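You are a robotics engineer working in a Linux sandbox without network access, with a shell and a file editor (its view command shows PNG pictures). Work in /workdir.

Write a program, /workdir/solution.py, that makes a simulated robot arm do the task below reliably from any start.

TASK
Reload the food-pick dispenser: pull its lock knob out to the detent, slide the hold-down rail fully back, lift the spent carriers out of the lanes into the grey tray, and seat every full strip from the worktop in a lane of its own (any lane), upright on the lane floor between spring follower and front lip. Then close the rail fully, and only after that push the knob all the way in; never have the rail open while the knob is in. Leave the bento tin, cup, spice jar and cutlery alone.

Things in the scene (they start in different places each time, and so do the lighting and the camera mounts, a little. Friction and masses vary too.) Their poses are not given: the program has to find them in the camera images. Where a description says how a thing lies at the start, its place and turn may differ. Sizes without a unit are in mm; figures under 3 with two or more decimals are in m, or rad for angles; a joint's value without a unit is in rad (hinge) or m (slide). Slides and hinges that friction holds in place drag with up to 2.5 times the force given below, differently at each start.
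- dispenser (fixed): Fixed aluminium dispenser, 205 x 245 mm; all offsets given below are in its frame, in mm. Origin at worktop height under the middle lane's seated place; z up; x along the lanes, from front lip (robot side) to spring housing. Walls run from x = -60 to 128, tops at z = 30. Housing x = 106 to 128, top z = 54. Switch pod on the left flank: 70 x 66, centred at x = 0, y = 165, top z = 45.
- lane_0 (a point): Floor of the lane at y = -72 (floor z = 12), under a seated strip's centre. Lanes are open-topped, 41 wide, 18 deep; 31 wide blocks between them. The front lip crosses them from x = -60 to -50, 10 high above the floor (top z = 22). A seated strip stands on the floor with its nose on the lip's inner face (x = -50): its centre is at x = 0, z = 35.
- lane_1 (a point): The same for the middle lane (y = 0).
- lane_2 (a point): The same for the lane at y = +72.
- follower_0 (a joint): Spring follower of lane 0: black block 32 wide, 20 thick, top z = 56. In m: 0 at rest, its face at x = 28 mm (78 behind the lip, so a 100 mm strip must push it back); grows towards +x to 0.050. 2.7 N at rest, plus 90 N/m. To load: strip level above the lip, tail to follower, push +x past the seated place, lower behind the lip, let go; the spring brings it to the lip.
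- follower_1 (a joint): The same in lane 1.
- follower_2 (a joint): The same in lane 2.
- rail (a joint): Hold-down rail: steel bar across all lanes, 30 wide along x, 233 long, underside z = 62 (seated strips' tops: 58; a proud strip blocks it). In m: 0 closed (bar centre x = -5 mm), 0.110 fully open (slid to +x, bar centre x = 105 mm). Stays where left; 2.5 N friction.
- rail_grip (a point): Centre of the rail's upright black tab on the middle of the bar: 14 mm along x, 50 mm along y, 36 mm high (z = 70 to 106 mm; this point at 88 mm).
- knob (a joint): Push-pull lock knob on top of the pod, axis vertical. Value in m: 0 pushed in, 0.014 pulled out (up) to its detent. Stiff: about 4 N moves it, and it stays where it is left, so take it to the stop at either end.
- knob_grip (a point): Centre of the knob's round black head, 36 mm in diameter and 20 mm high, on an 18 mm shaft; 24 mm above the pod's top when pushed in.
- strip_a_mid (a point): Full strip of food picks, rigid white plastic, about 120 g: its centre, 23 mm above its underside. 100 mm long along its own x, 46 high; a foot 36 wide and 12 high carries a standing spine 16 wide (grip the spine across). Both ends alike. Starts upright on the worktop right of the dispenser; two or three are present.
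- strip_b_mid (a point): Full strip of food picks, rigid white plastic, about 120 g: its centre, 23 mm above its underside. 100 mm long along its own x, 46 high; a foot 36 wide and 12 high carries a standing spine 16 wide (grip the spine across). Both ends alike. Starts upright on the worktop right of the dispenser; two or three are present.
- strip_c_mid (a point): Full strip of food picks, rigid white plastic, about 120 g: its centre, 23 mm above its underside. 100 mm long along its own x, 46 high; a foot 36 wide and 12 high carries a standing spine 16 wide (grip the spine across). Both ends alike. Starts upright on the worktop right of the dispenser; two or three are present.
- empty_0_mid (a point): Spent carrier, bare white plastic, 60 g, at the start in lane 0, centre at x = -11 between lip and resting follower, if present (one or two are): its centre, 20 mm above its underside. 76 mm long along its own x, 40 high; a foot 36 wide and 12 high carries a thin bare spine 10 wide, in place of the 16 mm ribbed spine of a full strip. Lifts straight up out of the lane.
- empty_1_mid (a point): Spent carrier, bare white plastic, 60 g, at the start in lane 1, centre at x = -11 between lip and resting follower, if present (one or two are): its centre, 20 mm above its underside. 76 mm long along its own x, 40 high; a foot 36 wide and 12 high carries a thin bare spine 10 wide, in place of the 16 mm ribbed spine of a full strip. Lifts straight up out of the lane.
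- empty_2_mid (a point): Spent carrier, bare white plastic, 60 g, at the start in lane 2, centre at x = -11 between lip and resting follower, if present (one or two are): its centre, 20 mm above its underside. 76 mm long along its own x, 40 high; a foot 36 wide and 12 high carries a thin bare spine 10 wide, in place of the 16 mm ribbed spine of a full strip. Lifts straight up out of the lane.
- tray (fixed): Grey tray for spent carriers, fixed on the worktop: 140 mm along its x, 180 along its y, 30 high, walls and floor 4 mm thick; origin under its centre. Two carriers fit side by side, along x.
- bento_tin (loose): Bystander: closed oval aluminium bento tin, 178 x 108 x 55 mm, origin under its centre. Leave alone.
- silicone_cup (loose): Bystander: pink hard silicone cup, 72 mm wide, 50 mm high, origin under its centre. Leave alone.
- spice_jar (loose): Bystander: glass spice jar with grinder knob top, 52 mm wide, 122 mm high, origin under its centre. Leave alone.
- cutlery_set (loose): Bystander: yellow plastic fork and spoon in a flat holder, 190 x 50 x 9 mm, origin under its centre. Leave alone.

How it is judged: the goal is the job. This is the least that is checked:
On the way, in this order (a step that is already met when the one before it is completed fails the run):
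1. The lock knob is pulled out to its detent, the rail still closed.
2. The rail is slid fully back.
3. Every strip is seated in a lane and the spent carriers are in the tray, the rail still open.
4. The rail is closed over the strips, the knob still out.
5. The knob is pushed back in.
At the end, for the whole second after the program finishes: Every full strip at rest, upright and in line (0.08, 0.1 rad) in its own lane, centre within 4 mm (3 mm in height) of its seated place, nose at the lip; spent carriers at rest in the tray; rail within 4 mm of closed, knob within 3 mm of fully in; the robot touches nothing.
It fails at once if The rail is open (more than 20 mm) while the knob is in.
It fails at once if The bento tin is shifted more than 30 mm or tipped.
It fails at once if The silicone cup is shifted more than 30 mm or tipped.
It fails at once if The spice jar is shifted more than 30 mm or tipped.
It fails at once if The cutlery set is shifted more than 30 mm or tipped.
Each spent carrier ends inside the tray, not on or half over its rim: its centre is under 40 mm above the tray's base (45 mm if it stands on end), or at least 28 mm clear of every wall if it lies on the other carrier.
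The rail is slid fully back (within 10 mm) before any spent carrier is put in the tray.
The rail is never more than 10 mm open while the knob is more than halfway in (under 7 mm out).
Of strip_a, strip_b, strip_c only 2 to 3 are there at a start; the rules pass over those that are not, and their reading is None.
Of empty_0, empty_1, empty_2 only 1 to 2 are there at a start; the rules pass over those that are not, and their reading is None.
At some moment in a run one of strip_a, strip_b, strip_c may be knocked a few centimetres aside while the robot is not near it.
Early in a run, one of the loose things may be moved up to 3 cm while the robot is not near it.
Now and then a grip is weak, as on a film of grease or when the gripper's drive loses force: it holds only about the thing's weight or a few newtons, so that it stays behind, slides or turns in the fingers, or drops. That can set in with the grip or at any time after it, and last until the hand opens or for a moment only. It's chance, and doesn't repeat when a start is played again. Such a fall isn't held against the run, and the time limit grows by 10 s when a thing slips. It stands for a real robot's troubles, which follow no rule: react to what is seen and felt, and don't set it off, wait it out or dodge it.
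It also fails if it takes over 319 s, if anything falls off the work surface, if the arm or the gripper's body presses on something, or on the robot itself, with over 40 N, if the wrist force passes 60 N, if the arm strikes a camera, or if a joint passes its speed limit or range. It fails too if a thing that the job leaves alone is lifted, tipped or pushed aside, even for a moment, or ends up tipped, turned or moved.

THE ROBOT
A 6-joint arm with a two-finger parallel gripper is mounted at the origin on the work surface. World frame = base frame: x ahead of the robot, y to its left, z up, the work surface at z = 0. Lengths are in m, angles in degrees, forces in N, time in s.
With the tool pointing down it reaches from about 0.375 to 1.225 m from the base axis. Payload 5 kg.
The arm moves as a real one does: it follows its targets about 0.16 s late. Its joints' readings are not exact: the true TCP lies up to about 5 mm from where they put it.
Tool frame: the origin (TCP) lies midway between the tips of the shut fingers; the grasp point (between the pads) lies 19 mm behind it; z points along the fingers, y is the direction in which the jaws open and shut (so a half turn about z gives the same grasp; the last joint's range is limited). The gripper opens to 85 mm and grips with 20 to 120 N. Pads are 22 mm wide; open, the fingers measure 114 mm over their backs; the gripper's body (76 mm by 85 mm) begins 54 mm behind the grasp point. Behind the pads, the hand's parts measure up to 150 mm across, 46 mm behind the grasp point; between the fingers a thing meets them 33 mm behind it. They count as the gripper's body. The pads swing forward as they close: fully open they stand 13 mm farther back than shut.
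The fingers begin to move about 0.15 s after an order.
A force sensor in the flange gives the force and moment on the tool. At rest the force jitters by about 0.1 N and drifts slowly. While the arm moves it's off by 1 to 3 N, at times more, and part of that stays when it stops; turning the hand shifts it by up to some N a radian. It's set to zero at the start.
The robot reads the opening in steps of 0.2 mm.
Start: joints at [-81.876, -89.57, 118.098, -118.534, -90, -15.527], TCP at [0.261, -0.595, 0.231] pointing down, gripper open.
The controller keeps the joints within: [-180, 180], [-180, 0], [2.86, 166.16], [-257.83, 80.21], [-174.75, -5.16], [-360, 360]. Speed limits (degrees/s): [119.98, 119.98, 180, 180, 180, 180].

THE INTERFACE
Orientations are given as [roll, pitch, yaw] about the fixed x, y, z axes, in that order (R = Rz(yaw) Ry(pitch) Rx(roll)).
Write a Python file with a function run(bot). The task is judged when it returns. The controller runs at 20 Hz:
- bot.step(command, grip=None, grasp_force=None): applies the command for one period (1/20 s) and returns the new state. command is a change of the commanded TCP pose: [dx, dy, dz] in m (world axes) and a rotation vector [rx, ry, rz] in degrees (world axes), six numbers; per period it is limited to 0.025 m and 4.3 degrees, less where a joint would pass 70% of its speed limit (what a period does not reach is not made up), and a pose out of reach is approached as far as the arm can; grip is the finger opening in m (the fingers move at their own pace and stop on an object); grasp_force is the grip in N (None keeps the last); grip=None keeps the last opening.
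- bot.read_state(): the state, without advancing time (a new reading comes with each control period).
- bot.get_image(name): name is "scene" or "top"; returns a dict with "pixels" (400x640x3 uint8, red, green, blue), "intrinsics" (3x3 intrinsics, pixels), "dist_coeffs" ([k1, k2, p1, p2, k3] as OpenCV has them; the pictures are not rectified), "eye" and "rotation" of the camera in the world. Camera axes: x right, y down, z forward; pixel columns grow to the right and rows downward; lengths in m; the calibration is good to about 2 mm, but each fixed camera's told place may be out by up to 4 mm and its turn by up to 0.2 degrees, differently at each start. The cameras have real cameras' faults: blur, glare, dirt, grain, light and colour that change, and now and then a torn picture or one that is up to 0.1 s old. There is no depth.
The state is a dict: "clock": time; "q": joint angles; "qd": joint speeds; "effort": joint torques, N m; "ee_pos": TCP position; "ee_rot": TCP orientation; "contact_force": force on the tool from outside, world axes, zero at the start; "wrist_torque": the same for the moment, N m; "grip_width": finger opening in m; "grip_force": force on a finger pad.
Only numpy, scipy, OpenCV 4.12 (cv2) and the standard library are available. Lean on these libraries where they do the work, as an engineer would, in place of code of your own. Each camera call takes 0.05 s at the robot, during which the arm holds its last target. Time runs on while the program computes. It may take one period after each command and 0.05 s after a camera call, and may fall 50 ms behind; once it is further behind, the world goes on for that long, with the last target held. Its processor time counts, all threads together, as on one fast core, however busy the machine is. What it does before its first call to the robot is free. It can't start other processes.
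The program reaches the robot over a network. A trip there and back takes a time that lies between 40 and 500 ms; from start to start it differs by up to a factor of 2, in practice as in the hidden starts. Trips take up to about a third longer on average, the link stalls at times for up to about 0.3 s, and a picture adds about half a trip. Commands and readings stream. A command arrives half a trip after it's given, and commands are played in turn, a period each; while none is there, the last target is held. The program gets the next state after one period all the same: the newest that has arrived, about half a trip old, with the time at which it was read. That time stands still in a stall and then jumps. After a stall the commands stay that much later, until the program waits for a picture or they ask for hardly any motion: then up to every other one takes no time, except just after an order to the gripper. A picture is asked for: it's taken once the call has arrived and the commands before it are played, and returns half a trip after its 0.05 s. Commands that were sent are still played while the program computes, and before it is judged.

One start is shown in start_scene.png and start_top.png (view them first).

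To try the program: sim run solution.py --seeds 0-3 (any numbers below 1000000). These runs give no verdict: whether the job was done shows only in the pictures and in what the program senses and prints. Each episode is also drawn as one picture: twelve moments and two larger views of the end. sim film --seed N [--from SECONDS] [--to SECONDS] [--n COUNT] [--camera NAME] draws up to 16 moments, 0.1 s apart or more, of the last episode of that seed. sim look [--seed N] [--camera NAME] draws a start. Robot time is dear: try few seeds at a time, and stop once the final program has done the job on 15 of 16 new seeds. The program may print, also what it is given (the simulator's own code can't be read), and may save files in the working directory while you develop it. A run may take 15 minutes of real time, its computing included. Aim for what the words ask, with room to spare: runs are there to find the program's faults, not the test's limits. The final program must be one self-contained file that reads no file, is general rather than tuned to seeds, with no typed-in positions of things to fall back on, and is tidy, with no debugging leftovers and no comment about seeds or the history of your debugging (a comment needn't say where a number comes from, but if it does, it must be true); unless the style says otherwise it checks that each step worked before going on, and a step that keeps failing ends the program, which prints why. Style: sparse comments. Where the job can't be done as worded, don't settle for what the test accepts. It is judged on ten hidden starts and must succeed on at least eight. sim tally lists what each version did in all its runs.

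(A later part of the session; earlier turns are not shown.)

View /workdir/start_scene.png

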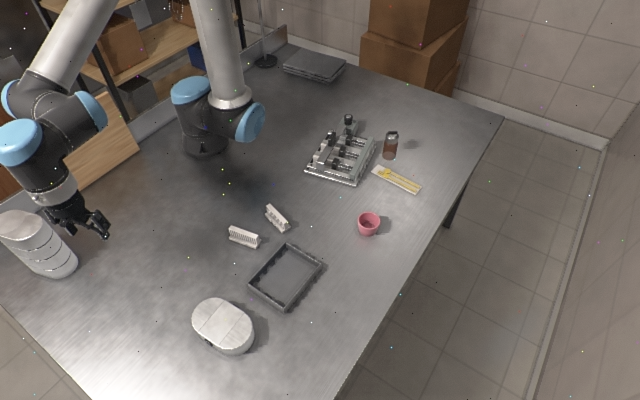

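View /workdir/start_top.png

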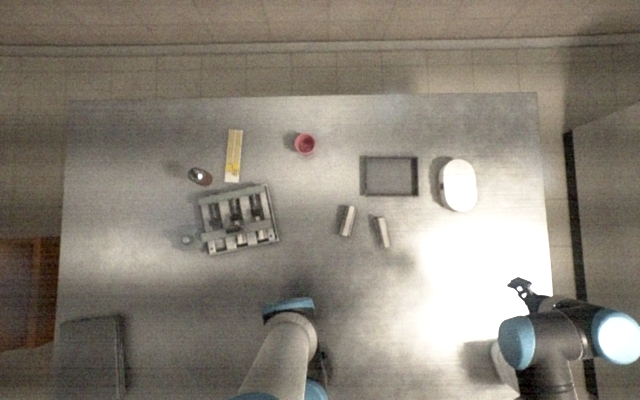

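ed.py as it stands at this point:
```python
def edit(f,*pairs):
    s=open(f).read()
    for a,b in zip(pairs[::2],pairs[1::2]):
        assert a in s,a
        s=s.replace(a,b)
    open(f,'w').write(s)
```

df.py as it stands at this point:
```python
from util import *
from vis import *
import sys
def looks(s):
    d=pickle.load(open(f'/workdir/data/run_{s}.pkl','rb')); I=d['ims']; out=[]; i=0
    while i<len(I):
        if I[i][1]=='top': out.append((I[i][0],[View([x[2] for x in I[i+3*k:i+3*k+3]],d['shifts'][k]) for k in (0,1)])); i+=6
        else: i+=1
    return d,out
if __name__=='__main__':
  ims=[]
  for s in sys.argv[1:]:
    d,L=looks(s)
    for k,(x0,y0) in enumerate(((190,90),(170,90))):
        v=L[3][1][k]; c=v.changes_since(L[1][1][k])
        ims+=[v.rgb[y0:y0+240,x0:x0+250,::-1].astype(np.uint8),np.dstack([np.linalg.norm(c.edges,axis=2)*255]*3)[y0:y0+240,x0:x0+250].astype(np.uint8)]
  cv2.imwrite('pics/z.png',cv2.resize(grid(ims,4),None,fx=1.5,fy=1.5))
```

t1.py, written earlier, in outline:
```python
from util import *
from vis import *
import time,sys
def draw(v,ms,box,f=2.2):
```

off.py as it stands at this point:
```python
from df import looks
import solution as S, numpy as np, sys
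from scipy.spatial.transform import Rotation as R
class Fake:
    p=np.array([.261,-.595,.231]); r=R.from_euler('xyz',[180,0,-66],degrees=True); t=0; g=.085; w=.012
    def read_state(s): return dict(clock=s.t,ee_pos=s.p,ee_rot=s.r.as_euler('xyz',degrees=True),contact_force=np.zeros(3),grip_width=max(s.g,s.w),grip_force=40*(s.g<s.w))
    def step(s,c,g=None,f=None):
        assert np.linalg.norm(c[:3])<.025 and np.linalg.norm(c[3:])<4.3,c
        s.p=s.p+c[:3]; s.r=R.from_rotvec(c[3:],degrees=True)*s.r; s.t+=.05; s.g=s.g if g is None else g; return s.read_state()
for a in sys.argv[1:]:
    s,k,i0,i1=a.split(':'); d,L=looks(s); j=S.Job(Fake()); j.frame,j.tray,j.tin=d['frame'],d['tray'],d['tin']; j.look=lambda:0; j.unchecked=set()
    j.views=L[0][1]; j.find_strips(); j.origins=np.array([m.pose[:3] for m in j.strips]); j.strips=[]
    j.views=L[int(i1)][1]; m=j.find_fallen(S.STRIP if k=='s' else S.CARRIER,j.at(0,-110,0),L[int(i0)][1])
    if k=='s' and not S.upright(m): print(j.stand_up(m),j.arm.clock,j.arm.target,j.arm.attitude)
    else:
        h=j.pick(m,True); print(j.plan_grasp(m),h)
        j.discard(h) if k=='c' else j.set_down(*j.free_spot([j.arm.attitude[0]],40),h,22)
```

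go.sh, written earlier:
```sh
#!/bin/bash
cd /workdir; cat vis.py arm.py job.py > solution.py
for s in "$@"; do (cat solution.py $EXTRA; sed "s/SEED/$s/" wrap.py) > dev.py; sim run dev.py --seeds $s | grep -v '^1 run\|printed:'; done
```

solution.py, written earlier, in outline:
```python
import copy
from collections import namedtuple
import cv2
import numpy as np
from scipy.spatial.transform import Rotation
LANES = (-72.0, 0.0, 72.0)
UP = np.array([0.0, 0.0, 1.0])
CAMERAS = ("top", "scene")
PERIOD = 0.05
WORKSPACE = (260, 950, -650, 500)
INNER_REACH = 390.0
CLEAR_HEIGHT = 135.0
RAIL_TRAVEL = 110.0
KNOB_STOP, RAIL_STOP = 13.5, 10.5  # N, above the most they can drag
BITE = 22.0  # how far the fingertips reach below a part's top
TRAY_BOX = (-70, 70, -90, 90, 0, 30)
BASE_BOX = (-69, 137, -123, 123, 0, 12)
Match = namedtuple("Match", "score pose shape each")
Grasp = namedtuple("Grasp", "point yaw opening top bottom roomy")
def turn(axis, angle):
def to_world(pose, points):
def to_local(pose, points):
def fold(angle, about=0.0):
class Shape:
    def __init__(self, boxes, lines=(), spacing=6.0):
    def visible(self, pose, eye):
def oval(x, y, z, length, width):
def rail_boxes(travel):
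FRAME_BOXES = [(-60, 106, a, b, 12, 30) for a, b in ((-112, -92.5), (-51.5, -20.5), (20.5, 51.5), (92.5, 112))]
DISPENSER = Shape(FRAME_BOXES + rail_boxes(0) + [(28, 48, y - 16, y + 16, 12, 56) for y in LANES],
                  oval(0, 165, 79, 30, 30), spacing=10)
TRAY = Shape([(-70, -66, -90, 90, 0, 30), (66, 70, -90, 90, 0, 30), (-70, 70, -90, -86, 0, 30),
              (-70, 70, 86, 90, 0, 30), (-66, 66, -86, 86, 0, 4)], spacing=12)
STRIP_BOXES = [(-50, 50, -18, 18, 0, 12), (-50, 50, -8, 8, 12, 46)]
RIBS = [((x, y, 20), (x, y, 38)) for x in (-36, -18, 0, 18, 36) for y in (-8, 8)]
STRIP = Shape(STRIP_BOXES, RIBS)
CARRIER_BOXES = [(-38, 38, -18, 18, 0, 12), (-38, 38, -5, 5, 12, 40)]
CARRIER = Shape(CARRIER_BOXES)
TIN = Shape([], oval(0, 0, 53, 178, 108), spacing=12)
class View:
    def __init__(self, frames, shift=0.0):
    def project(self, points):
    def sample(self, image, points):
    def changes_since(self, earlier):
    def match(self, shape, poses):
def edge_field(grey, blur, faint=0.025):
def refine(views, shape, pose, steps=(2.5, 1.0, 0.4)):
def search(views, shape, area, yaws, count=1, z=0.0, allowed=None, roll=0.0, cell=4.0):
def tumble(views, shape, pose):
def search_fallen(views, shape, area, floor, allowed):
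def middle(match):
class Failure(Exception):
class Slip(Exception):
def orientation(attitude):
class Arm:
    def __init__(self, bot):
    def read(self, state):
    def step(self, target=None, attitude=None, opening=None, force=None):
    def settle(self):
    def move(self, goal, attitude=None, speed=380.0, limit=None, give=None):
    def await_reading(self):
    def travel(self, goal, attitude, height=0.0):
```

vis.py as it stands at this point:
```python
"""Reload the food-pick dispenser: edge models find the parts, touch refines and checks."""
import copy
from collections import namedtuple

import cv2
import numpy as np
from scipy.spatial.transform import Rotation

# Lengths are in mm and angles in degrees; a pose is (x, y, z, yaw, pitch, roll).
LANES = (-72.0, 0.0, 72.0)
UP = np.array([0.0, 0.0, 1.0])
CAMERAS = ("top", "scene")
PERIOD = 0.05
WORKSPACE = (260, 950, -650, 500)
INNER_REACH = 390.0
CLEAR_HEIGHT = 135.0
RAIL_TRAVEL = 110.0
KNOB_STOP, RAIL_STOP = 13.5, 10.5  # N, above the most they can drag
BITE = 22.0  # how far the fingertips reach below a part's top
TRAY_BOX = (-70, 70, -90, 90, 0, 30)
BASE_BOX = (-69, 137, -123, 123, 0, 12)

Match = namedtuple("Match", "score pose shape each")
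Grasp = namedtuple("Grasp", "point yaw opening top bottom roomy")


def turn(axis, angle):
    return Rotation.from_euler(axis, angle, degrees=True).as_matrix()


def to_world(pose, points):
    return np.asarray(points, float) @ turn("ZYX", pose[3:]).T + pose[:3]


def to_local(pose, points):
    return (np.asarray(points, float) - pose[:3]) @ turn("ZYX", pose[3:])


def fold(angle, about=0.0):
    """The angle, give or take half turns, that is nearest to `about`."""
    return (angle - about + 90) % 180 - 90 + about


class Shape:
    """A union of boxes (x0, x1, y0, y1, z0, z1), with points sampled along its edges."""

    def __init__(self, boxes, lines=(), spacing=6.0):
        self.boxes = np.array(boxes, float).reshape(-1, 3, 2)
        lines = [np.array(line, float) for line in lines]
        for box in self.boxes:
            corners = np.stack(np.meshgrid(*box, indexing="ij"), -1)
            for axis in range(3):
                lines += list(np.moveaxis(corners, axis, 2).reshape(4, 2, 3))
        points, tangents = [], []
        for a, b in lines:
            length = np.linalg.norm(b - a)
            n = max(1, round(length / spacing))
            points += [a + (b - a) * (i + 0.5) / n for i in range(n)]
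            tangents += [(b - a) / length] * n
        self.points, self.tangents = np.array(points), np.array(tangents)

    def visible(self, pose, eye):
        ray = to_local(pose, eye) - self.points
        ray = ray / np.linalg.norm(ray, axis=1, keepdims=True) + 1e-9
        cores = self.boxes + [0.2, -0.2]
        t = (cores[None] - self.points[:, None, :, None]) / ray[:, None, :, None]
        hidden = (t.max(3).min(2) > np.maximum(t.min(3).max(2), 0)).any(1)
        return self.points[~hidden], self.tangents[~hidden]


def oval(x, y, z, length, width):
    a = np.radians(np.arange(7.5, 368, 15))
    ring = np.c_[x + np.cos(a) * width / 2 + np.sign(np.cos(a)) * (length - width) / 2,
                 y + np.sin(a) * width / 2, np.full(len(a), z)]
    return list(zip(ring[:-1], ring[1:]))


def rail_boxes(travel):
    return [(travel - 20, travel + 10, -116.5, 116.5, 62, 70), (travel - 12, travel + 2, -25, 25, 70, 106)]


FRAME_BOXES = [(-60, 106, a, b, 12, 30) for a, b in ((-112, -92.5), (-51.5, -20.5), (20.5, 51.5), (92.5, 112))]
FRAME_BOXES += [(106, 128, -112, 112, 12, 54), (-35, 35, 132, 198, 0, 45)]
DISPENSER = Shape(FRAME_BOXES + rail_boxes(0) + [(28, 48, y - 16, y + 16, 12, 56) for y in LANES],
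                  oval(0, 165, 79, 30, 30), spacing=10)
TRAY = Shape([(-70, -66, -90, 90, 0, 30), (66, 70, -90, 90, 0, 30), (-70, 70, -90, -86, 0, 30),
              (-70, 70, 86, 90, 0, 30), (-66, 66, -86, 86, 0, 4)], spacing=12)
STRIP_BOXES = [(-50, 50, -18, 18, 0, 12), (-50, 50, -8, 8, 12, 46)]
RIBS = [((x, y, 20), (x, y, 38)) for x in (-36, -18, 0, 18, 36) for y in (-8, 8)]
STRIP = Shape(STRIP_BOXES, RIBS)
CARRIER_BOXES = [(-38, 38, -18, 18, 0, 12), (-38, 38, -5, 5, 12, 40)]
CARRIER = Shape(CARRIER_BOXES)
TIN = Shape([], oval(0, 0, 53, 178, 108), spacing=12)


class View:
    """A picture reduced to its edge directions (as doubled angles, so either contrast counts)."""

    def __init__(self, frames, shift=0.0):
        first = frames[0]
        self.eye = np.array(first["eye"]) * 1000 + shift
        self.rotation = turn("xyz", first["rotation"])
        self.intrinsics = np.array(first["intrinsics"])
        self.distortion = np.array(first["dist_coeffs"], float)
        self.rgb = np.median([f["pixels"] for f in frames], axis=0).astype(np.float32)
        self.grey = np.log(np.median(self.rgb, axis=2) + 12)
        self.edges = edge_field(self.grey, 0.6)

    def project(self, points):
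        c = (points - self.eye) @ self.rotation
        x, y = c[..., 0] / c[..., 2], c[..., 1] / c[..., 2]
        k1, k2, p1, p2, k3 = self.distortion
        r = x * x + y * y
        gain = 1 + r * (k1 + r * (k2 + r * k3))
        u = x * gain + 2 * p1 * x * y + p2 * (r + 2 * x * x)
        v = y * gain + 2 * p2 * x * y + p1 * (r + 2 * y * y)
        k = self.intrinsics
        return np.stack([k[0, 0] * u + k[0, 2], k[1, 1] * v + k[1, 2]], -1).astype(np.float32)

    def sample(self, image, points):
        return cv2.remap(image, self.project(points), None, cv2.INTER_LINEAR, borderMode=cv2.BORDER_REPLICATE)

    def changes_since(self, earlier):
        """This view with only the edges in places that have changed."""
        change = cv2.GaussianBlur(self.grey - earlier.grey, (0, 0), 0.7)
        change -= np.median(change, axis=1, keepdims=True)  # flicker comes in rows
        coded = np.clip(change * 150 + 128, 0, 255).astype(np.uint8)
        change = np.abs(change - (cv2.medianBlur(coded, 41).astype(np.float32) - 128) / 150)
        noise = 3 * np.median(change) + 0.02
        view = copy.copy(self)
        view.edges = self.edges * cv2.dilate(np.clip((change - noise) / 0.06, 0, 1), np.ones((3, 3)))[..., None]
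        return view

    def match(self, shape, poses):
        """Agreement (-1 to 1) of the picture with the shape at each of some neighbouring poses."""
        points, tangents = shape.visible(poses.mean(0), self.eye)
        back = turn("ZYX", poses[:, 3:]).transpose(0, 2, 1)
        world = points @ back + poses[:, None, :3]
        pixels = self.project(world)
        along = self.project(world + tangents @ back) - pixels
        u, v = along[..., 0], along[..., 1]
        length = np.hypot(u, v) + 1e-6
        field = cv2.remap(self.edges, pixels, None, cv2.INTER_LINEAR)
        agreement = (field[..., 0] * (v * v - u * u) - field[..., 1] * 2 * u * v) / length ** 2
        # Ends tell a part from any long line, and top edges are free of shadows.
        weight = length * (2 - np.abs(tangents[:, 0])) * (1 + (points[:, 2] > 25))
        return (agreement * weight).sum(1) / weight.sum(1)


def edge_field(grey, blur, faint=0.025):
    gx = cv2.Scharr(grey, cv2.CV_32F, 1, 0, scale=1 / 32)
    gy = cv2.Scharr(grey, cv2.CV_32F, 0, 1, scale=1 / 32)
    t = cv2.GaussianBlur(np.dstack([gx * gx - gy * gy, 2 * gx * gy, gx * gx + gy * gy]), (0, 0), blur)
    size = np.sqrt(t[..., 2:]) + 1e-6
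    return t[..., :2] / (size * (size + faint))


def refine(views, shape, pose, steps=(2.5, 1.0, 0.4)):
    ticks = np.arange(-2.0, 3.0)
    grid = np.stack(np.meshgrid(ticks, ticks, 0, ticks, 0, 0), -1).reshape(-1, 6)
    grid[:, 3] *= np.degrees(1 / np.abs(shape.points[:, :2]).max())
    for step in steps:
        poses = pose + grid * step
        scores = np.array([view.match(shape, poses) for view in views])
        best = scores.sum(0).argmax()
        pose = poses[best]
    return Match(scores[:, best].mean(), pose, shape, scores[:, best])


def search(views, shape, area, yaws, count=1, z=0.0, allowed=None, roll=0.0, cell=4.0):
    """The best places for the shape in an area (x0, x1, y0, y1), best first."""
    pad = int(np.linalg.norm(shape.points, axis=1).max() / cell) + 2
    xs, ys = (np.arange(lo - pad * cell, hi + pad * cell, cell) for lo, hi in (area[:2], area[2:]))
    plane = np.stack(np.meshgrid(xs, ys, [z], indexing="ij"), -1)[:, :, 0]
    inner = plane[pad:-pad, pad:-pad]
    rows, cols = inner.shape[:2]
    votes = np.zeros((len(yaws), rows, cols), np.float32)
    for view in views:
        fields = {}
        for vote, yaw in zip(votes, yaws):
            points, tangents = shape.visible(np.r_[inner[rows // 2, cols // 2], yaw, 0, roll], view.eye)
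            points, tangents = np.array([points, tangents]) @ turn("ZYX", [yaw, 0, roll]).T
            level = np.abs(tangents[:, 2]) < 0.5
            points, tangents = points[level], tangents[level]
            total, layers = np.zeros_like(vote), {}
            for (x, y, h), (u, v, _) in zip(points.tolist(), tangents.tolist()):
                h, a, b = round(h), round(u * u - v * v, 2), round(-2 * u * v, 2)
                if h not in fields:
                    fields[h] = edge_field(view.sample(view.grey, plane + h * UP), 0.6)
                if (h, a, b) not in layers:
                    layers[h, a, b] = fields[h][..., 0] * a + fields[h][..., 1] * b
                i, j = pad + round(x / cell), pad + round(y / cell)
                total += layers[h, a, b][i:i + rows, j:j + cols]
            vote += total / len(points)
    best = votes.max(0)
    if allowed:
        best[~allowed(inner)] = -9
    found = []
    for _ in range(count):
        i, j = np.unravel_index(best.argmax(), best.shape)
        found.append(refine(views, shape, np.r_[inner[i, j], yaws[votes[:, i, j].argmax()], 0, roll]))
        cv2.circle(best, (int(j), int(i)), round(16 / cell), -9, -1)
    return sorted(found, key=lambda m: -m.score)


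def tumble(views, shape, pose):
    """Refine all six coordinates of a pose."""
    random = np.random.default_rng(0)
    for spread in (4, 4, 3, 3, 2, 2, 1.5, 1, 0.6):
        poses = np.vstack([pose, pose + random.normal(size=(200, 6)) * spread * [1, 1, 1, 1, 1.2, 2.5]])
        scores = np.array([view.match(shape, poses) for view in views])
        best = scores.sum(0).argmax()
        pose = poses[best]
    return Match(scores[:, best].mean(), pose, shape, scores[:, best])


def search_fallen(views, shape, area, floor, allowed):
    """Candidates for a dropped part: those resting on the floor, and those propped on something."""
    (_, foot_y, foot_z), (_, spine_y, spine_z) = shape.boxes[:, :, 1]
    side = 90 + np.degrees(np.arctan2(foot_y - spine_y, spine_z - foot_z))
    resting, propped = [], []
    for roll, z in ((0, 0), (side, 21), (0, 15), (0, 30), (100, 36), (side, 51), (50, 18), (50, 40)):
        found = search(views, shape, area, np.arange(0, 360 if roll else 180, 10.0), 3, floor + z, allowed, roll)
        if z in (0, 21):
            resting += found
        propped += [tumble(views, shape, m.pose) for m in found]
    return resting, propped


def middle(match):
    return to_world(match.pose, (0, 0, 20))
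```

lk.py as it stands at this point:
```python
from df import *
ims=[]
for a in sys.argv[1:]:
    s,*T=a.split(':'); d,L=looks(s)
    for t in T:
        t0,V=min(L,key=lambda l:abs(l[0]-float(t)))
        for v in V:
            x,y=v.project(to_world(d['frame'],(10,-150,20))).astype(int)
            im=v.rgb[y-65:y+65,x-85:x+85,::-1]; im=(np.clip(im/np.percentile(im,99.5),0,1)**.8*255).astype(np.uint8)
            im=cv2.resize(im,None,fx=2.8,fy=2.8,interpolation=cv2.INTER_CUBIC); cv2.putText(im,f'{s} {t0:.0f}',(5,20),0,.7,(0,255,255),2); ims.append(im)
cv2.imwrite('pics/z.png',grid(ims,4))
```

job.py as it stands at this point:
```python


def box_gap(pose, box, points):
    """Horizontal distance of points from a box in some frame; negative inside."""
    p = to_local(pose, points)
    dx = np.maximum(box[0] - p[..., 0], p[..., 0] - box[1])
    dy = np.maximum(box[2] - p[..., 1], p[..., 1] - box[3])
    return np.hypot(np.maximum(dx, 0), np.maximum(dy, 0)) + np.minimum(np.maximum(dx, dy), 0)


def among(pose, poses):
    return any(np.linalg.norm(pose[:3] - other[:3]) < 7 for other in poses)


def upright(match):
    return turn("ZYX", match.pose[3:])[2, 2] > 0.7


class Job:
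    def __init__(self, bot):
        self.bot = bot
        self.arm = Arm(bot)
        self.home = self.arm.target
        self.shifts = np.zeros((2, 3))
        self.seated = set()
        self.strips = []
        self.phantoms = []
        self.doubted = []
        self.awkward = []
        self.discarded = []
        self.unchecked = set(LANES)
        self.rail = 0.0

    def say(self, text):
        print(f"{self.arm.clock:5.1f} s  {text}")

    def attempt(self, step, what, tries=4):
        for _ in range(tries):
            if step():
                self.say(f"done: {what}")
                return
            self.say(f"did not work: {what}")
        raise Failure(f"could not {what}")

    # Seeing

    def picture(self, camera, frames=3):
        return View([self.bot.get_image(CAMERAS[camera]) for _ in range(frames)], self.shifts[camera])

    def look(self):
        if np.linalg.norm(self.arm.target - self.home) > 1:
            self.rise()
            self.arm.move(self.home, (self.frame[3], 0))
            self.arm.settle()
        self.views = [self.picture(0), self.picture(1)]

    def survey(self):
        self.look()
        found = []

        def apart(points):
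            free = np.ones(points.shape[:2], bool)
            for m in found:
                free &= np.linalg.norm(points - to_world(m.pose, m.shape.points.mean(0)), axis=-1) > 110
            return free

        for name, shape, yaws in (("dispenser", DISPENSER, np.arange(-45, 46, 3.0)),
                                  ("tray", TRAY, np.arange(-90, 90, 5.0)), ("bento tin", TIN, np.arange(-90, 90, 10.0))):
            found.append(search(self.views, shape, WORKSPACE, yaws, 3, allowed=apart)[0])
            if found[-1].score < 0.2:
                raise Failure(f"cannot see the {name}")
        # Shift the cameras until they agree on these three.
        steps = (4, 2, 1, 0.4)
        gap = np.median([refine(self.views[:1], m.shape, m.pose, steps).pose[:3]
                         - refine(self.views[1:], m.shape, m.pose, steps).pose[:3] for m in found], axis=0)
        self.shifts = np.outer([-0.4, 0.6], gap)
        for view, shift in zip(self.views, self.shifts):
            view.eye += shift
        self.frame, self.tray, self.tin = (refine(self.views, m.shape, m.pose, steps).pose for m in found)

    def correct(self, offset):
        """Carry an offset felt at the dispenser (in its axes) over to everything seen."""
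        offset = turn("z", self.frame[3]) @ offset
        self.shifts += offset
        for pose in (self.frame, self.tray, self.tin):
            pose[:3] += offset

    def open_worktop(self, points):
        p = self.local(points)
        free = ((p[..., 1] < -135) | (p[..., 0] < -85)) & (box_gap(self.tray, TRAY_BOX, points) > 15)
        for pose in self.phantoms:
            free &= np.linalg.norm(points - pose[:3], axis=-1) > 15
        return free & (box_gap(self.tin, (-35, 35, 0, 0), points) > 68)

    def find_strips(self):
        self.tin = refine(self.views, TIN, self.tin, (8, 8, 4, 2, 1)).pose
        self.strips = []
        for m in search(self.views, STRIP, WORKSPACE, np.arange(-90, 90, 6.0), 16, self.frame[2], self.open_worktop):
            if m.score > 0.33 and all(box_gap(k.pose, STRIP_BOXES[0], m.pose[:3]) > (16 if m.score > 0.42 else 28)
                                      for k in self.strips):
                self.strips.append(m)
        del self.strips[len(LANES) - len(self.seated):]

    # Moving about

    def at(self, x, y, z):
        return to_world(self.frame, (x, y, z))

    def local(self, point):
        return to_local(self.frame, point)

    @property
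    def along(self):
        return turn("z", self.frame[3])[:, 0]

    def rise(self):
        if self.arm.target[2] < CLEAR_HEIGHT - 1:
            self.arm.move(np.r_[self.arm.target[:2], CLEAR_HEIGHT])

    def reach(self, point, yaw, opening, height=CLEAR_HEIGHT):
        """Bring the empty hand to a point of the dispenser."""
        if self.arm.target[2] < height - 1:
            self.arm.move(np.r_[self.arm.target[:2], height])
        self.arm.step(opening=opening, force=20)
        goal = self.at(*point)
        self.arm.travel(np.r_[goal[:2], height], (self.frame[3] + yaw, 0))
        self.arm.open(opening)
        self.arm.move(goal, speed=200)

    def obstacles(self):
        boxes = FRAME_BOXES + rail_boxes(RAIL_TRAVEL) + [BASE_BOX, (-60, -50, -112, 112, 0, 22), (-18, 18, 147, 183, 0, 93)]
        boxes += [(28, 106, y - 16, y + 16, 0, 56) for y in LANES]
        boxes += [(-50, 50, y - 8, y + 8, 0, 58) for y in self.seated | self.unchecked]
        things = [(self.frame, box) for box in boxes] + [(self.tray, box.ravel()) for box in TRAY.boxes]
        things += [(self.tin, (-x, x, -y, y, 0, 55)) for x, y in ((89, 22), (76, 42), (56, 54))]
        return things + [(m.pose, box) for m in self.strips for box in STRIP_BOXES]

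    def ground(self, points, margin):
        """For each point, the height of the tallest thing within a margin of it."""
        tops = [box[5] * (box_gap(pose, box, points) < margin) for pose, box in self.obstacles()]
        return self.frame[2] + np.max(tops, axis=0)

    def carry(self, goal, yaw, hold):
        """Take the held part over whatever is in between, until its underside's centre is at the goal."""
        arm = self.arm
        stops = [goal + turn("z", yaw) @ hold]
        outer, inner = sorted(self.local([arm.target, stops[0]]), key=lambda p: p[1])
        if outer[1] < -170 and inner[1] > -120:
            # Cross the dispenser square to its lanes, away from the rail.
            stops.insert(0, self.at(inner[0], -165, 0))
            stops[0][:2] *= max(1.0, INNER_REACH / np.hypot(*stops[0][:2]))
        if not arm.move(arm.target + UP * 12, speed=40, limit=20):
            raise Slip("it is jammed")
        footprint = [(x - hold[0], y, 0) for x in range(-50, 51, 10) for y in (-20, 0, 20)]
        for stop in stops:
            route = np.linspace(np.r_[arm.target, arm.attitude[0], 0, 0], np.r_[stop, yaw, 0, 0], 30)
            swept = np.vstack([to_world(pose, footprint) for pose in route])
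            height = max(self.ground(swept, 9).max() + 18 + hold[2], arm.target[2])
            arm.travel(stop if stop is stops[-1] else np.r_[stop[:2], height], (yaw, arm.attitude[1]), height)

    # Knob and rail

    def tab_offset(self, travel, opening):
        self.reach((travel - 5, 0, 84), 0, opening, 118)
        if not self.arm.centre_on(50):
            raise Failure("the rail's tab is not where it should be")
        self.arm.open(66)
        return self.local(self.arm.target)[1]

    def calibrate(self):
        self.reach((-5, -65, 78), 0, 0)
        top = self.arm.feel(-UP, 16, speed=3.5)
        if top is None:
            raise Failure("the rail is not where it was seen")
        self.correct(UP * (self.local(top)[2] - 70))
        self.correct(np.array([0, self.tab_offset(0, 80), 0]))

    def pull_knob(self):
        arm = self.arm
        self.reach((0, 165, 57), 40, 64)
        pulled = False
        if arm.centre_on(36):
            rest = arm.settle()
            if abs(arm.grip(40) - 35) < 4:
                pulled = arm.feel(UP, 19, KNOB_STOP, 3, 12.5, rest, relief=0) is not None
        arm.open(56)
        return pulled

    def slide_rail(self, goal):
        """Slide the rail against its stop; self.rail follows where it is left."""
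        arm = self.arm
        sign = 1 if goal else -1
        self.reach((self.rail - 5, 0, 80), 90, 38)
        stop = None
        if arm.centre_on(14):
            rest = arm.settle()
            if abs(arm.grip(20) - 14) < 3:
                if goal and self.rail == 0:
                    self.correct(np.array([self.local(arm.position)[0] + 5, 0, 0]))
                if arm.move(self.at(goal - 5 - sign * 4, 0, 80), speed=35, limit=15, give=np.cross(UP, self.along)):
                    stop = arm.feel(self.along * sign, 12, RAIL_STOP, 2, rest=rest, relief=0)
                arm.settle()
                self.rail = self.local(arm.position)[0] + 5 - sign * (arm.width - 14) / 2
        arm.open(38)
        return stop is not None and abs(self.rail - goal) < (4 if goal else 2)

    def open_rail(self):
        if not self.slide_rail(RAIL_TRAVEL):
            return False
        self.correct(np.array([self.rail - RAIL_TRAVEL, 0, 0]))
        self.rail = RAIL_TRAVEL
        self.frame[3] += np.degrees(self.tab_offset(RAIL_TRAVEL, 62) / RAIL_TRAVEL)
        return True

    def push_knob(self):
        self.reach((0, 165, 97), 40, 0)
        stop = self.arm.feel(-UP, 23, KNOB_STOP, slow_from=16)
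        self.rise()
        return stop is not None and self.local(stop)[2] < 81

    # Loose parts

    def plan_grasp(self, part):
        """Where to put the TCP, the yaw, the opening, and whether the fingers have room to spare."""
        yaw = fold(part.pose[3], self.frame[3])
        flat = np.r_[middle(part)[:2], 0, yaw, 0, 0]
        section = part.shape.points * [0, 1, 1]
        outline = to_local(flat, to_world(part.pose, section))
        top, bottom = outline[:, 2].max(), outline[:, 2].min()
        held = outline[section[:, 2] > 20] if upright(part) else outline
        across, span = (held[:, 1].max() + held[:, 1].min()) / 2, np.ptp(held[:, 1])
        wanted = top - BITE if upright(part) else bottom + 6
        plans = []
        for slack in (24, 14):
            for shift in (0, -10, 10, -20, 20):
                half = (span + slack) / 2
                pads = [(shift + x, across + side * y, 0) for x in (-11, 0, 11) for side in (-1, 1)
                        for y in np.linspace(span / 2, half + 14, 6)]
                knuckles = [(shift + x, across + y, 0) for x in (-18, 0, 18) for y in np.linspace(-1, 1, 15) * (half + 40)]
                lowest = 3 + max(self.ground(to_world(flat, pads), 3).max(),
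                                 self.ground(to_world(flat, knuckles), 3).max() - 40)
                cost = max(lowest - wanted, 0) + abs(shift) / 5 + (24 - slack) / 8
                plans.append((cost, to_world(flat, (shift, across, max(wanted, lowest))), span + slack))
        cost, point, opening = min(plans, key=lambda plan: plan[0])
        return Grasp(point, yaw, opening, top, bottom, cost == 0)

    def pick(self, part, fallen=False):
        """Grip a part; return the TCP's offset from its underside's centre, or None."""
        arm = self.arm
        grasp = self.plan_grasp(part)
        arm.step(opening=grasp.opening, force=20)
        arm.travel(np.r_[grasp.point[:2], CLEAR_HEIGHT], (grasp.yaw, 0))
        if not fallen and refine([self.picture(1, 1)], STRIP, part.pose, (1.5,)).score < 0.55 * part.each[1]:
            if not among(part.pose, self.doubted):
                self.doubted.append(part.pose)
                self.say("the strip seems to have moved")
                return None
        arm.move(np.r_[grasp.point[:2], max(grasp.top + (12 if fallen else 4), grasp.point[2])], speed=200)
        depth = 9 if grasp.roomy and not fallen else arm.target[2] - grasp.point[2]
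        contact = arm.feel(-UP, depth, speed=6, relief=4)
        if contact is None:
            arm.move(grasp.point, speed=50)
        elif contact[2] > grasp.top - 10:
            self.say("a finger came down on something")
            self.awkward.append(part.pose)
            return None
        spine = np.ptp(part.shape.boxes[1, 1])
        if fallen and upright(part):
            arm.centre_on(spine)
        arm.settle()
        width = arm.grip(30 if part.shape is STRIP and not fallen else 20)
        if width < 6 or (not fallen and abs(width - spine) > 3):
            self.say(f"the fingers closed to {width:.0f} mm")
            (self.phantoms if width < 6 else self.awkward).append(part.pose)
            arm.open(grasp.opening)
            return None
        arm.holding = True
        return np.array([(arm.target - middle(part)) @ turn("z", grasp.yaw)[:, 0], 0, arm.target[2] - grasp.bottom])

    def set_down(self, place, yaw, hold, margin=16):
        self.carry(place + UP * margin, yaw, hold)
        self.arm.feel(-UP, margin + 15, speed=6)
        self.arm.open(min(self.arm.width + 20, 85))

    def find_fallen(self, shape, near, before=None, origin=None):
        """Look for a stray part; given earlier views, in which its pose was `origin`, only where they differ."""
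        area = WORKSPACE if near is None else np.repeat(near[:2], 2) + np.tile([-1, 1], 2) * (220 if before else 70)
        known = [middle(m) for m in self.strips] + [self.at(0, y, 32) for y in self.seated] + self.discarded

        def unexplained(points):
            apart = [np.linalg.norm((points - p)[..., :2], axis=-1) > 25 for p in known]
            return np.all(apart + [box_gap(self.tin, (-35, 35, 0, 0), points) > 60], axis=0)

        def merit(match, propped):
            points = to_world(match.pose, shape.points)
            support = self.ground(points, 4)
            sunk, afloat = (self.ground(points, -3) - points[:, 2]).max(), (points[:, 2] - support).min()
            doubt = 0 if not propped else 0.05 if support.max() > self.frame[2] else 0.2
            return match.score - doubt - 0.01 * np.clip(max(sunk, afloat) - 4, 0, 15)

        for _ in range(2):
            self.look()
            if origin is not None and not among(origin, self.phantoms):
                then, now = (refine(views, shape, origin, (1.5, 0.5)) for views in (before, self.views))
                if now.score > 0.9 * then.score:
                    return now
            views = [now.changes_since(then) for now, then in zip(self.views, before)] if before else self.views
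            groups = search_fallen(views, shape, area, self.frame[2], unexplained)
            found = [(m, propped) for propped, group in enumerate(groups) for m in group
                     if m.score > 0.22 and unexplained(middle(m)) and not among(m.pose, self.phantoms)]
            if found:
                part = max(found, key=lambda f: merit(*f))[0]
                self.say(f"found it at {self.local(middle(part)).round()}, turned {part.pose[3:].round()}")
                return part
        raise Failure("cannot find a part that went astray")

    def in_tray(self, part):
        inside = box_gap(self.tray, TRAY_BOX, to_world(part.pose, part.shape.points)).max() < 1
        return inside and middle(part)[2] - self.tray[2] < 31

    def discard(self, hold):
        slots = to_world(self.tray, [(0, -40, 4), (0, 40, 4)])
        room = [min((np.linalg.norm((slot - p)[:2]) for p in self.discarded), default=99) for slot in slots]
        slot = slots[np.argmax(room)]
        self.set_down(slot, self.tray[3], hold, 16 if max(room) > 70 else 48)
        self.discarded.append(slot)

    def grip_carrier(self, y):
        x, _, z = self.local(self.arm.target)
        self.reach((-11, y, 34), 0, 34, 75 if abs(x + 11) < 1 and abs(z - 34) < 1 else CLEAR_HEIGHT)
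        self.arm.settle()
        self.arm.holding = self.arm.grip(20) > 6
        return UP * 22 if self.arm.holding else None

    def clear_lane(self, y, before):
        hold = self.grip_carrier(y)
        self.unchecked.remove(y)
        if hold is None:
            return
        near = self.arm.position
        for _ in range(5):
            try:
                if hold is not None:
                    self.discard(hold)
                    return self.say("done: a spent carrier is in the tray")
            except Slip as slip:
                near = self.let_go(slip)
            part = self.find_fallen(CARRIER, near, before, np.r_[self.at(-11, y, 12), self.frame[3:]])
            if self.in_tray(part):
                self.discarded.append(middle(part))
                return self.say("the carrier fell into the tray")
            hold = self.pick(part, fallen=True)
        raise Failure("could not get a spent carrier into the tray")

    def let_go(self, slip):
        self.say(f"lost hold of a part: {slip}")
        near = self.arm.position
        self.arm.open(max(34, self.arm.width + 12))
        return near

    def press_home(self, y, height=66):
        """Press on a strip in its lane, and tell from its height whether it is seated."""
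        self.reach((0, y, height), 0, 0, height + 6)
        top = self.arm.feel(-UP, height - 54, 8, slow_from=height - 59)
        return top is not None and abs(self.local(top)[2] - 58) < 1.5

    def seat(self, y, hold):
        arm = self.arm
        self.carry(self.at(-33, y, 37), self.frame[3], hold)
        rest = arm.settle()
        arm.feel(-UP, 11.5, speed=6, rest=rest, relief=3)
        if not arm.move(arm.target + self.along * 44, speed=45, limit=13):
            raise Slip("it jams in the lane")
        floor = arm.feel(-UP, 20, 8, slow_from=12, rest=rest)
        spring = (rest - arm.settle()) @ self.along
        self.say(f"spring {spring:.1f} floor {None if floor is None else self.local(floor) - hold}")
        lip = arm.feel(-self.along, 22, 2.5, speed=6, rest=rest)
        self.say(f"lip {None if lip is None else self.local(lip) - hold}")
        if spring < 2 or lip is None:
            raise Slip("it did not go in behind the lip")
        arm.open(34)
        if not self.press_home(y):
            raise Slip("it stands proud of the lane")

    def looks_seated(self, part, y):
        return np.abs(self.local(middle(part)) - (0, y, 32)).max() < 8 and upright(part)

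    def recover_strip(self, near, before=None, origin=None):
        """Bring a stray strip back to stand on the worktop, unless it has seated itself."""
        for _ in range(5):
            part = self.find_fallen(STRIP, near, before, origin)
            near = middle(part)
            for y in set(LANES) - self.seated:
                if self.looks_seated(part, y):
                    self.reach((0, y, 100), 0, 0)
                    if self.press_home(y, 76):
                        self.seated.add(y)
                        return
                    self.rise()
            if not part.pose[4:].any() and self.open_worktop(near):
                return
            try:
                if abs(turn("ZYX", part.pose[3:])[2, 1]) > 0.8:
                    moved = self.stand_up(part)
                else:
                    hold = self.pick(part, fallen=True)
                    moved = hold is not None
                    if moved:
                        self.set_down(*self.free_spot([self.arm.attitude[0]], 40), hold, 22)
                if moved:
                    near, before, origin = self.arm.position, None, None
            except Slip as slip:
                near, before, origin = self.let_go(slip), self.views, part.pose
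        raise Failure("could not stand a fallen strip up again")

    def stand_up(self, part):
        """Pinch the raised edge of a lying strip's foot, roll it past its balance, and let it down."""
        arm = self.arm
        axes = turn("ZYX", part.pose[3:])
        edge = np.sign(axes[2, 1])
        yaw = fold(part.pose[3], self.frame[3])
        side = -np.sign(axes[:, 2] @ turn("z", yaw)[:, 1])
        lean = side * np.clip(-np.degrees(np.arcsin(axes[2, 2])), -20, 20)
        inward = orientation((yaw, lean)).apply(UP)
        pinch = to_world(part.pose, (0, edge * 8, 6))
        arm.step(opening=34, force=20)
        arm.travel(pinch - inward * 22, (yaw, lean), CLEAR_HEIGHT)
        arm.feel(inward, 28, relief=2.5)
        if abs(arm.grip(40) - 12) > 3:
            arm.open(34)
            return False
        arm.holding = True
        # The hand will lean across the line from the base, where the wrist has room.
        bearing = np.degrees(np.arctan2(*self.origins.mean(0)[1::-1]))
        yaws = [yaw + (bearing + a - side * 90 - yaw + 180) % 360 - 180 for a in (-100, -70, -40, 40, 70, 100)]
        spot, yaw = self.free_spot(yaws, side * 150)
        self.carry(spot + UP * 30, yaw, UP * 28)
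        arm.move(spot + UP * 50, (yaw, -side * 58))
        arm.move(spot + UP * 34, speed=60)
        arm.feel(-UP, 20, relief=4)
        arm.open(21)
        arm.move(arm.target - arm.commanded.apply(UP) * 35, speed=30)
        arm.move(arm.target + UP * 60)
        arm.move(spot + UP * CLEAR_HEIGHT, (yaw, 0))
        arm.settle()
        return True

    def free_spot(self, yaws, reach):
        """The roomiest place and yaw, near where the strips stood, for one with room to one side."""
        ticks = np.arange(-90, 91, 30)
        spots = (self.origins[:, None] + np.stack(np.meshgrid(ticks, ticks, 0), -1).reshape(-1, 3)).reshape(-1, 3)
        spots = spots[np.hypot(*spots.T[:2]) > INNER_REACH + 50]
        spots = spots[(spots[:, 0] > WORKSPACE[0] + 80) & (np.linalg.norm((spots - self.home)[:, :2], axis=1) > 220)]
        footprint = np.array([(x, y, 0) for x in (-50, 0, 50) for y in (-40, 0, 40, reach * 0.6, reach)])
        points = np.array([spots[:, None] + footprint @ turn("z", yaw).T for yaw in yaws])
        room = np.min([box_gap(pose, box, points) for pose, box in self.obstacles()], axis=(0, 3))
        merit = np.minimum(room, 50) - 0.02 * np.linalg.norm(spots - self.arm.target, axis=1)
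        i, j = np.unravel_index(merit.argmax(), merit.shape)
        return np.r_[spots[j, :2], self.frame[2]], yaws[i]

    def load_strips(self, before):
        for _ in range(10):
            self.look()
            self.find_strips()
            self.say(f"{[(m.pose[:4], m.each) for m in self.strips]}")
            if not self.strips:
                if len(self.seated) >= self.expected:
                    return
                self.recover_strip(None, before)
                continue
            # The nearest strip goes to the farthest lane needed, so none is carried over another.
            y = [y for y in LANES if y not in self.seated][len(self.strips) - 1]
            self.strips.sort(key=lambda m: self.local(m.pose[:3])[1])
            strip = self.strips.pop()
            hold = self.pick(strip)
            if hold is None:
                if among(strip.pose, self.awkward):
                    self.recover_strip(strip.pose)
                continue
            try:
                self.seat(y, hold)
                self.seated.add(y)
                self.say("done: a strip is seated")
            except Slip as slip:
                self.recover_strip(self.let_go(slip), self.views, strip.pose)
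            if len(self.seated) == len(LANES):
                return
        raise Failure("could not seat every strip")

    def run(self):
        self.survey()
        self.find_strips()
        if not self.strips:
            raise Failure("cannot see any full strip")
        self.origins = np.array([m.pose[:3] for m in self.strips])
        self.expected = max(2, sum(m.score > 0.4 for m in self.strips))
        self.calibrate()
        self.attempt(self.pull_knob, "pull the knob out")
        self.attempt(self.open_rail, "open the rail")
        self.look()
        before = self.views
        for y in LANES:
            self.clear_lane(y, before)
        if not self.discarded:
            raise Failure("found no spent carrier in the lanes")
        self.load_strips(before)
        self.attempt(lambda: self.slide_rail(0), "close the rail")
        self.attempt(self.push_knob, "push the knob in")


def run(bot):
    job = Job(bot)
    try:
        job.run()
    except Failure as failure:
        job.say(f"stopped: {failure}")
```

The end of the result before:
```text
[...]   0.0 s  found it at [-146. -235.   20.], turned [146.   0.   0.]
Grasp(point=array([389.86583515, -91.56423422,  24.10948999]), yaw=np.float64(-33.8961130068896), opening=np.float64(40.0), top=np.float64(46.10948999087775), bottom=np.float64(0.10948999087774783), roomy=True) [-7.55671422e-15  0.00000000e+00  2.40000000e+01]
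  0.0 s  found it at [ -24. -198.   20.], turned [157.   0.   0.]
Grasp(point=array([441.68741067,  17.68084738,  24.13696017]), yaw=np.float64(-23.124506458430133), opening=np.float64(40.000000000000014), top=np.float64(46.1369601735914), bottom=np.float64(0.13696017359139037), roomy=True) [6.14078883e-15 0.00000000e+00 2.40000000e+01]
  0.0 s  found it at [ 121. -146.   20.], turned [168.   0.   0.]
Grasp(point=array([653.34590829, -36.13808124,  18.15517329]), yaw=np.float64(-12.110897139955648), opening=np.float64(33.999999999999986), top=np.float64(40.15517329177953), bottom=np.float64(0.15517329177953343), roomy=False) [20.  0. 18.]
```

```bash
cd /workdir; python3 - <<'E'
from ed import edit
edit('vis.py','''    def match(self, shape''','''    def shading_fit(self, shape, pose, centre):
        """Share of the picture around a point that flat-shaded faces of the shape explain."""
        u, v = np.clip(self.project(centre).astype(int), 28, np.array(self.grey.shape[::-1]) - 28)
        rows, cols = np.mgrid[v - 28:v + 28, u - 28:u + 28].reshape(2, -1)
        rays = cv2.undistortPoints(np.c_[cols, rows].astype(float), self.intrinsics, self.distortion)[:, 0]
        rays = np.c_[rays, np.ones(len(rays))] @ self.rotation.T @ turn("ZYX", pose[3:]) + 1e-9
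        t = (shape.boxes - to_local(pose, self.eye)[:, None]) / rays[:, None, :, None]
        entry = t.min(3)
        depth = np.where(entry.max(2) < t.max(3).min(2), entry.max(2), np.inf).min(1)
        faces = (entry == depth[:, None, None]).reshape(56, 56, -1).astype(np.float32)
        basis = np.c_[np.ones(len(rays)), rows - v, cols - u, cv2.GaussianBlur(faces, (0, 0), 1).reshape(len(rays), -1)]
        # Fitting the fine detail keeps glare and broad shadows out of it.
        both = np.c_[basis[:, 3:], self.grey[rows, cols]].reshape(56, 56, -1)
        both = (cv2.GaussianBlur(both, (0, 0), 0.7) - cv2.GaussianBlur(both, (0, 0), 3)).reshape(len(rays), -1)
        fitted = both[:, :-1] @ np.linalg.lstsq(both[:, :-1], both[:, -1], rcond=None)[0]
        return (fitted ** 2).sum() / ((both[:, -1] ** 2).sum() + 1e-9)

    def match(self, shape''',
'''        basis = np.c_[np.ones(len(rays)), rows - v, cols - u, cv2.GaussianBlur(faces, (0, 0), 1).reshape(len(rays), -1)]
''','',"np.c_[basis[:, 3:], self.grey[rows, cols]].reshape(56, 56, -1)","np.dstack([cv2.GaussianBlur(faces, (0, 0), 0.8), self.grey[rows, cols].reshape(56, 56)])")
E
cat > t5.py <<'E'
from df import *
np.set_printoptions(precision=2,suppress=True,linewidth=200)
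def cmp(V,sh,c,tag):
    o=[]
    for roll,z in ((0,0),(106.4 if sh is STRIP else 115,21)):
        M=search(V,sh,np.repeat(c[:2],2)+[-40,40,-40,40],np.arange(0,360 if roll else 180,10.),3,z,None,roll)
        f=[np.array([v.shading_fit(sh,m.pose,c) for v in V]) for m in M]; i=np.argmax([a.mean()+m.score for a,m in zip(f,M)])
        o.append('%.2f %s %.0f'%(M[i].score,f[i],M[i].pose[3]))
    print(tag,*o,sep=' | ')
for s,sh,p in ((0,CARRIER,(104,-205,15)),(2,STRIP,(-24,-192,15)),(1,STRIP,(-146,-235,20)),(4,CARRIER,(121,-146,20))):
    d,L=looks(s); cmp(L[-1][1],sh,to_world(d['frame'],p),s)
for s in (8,11,18,22,7,0):
    d,L=looks(s); V=L[0][1]; import solution as S
    j=S.Job.__new__(S.Job); j.frame,j.tray,j.tin=[np.r_[d[k],0,0][:6] for k in('frame','tray','tin')]; j.views=V; j.phantoms=[]; j.seated=set(); j.find_strips()
    for m in j.strips: cmp(V,STRIP,middle(m),f'up{s}')
E
./go.sh; python3 t5.py
```

```text
0 | 0.41 [0.15 0.09] 168 | 0.47 [0.22 0.09] 350
2 | 0.43 [0.24 0.17] 157 | 0.31 [0.27 0.31] 337
1 | 0.49 [0.66 0.65] 146 | 0.15 [0.25 0.26] 141
4 | 0.56 [0.11 0.23] 168 | 0.50 [0.11 0.18] 348
up8 | 0.40 [0.48 0.47] 124 | 0.21 [0.56 0.27] 128
up8 | 0.38 [0.28 0.43] 159 | 0.10 [0.21 0.15] 340
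up11 | 0.45 [0.28 0.27] 75 | 0.27 [0.12 0.23] 251
up11 | 0.41 [0.44 0.4 ] 176 | 0.20 [0.64 0.19] -3
up11 | 0.40 [0.29 0.66] 40 | 0.20 [0.33 0.31] 219
up18 | 0.51 [0.4  0.45] 73 | 0.27 [0.29 0.31] 74
up18 | 0.49 [0.22 0.37] 100 | 0.23 [0.25 0.1 ] 280
up18 | 0.42 [0.38 0.4 ] 71 | 0.30 [0.52 0.29] 250
up22 | 0.57 [0.49 0.56] 75 | 0.27 [0.36 0.16] 72
up22 | 0.53 [0.51 0.34] 111 | 0.21 [0.44 0.19] 110
up7 | 0.66 [0.64 0.49] 150 | 0.19 [0.51 0.27] 147
up7 | 0.61 [0.73 0.76] 65 | 0.37 [0.51 0.53] 65
up7 | 0.57 [0.38 0.41] 8 | 0.26 [0.2  0.17] 8
up0 | 0.55 [0.54 0.31] 39 | 0.35 [0.3  0.29] 220
up0 | 0.51 [0.48 0.53] 34 | 0.22 [0.42 0.2 ] 211
```

```bash
cd /workdir; cat > t6.py <<'E'
from df import *
from t1 import draw
d,L=looks(2); V=L[-1][1]; c=to_world(d['frame'],(-24,-192,15)); ims=[]
for roll,z in ((106.4,21),(90,18)):
    m=search(V,STRIP,np.repeat(c[:2],2)+[-40,40,-40,40],np.arange(320,360,5.),3,z,None,roll)[0]; print(m.pose,m.each,[v.shading_fit(STRIP,m.pose,c) for v in V],[(r.pose,r.score) for r in [refine([v],STRIP,m.pose) for v in V]])
    for v in V:
        x,y=v.project(c).astype(int); ims.append(draw(v,[m],(x-28,x+28,y-24,y+24),8))
g=grid(ims,4); r=(g==[0,0,255]).all(2); g[cv2.dilate(r.astype(np.uint8),np.ones((3,3)))>0]=(0,0,255)
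cv2.imwrite('pics/z.png',g)
E
python3 t6.py
```

View /workdir/pics/z.png

```text
[454.78  54.36  21.   336.72   0.   106.4 ] [0.26 0.36] [np.float32(0.2675746), np.float32(0.3141727)] [(array([456.58,  53.36,  21.  , 337.75,   0.  , 106.4 ]), np.float64(0.2714260436527195)), (array([452.68,  55.86,  21.  , 337.41,   0.  , 106.4 ]), np.float64(0.37018731052137677))]
[455.28  51.86  18.   337.41   0.    90.  ] [0.38 0.34] [np.float32(0.27196422), np.float32(0.28859177)] [(array([455.68,  52.26,  18.  , 336.95,   0.  ,  90.  ]), np.float64(0.38217580847401206)), (array([455.88,  50.86,  18.  , 337.86,   0.  ,  90.  ]), np.float64(0.34557568446597914))]
```

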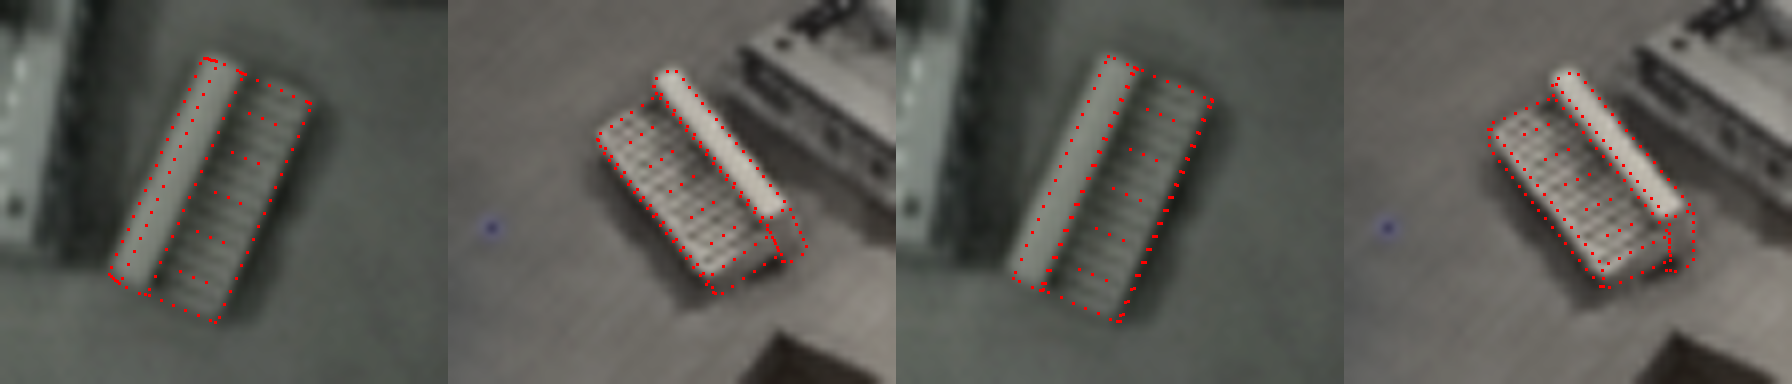

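```bash
cd /workdir; python3 - <<'E'
from ed import edit
edit('vis.py',"        weight = length * (2 - np.abs(tangents[:, 0])) * (1 + (points[:, 2] > 25))",
'''        height = world[..., 2].mean(0)
        weight = length * (2 - np.abs(tangents[:, 0])) * (1 + (height > height.min() + 25))''')
edit('job.py','''            return match.score - doubt -''','''            doubt += 0.2 * among(match.pose, self.awkward)
            return match.score - doubt -''',
'''            found = [(m, propped) for propped''','''            found = [(merit(m, propped), m) for propped''',
'''                part = max(found, key=lambda f: merit(*f))[0]
''','''                centre = middle(max(found, key=lambda f: f[0])[1])
                merits, rivals = zip(*[f for f in found if np.linalg.norm(middle(f[1]) - centre) < 35])
                fits = np.array([[view.shading_fit(shape, m.pose, centre) for view in views] for m in rivals])
                part = rivals[np.argmax(merits + 0.5 * (fits / fits.max(0)).mean(1))]
''')
edit('vis.py',"(fitted ** 2).sum() / ((both","((fitted ** 2).sum() + 1e-9) / ((both")
E
./go.sh; python3 t5.py | head -4; python3 off.py 0:c:1:-1 1:s:-2:-1 2:s:-2:-1 4:c:1:-1
cat >> inj.py <<'E'
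def topple(self):
    a=self.arm; self.look(); self.find_strips(); self.strips.sort(key=lambda m:self.local(m.pose[:3])[1]); m=self.strips.pop(); h=self.pick(m)
    spot,yaw=self.free_spot([a.attitude[0]],SIDE*90); self.carry(spot+UP*30,yaw,h); a.move(spot+UP*60,(yaw,-SIDE*50)); a.settle(); a.open(60); a.move(a.target-a.commanded.apply(UP)*50); a.move(spot+UP*150,(yaw,0))
SIDE=1
def _t(self):
    global SIDE
    self.survey(); self.find_strips(); self.origins=np.array([m.pose[:3] for m in self.strips])
    for SIDE in (1,-1):
        topple(self); self.say('toppled'); self.recover_strip(self.arm.position,self.views); self.say('recovered')
    a=self.arm; self.rise(); 
    for r in (380,350,320):
        a.move(np.array([r*.6,-r*.8,135.])); a.settle(); print(r,np.hypot(*a.position[:2]))
E
(cat inj.py; echo 'Job.run=_t; DROPS={}') > inj2.py
```

```text
0 | 0.41 [0.15 0.09] 168 | 0.46 [0.22 0.09] 349
2 | 0.43 [0.24 0.17] 157 | 0.40 [0.29 0.33] 336
1 | 0.49 [0.66 0.65] 146 | 0.22 [0.22 0.25] 141
4 | 0.56 [0.11 0.23] 168 | 0.48 [0.1 0.2] 349
  0.0 s  found it at [ 104. -206.   13.], turned [348.   0. 115.]
Grasp(point=array([509.26763089, -17.58128616,   5.80369876]), yaw=np.float64(-11.507783671396883), opening=np.float64(69.96591875839371), top=np.float64(37.50935727939981), bottom=np.float64(-0.1963012369992647), roomy=True) [-9.54692923e-15  0.00000000e+00  6.00000000e+00]
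  0.0 s  found it at [-146. -235.   20.], turned [146.   0.   0.]
Grasp(point=array([389.86583515, -91.56423422,  24.10948999]), yaw=np.float64(-33.8961130068896), opening=np.float64(40.0), top=np.float64(46.10948999087775), bottom=np.float64(0.10948999087774783), roomy=True) [-7.55671422e-15  0.00000000e+00  2.40000000e+01]
  0.0 s  found it at [ -21. -177.   15.], turned [336.   0. 106.]
True 25.300000000000225 [ 455.5        -250.1         135.13696017] [132.26041376   0.        ]
  0.0 s  found it at [ 121. -146.   20.], turned [168.   0.   0.]
Grasp(point=array([653.34590829, -36.13808124,  18.15517329]), yaw=np.float64(-12.110897139955648), opening=np.float64(33.999999999999986), top=np.float64(40.15517329177953), bottom=np.float64(0.15517329177953343), roomy=False) [20.  0. 18.]
```

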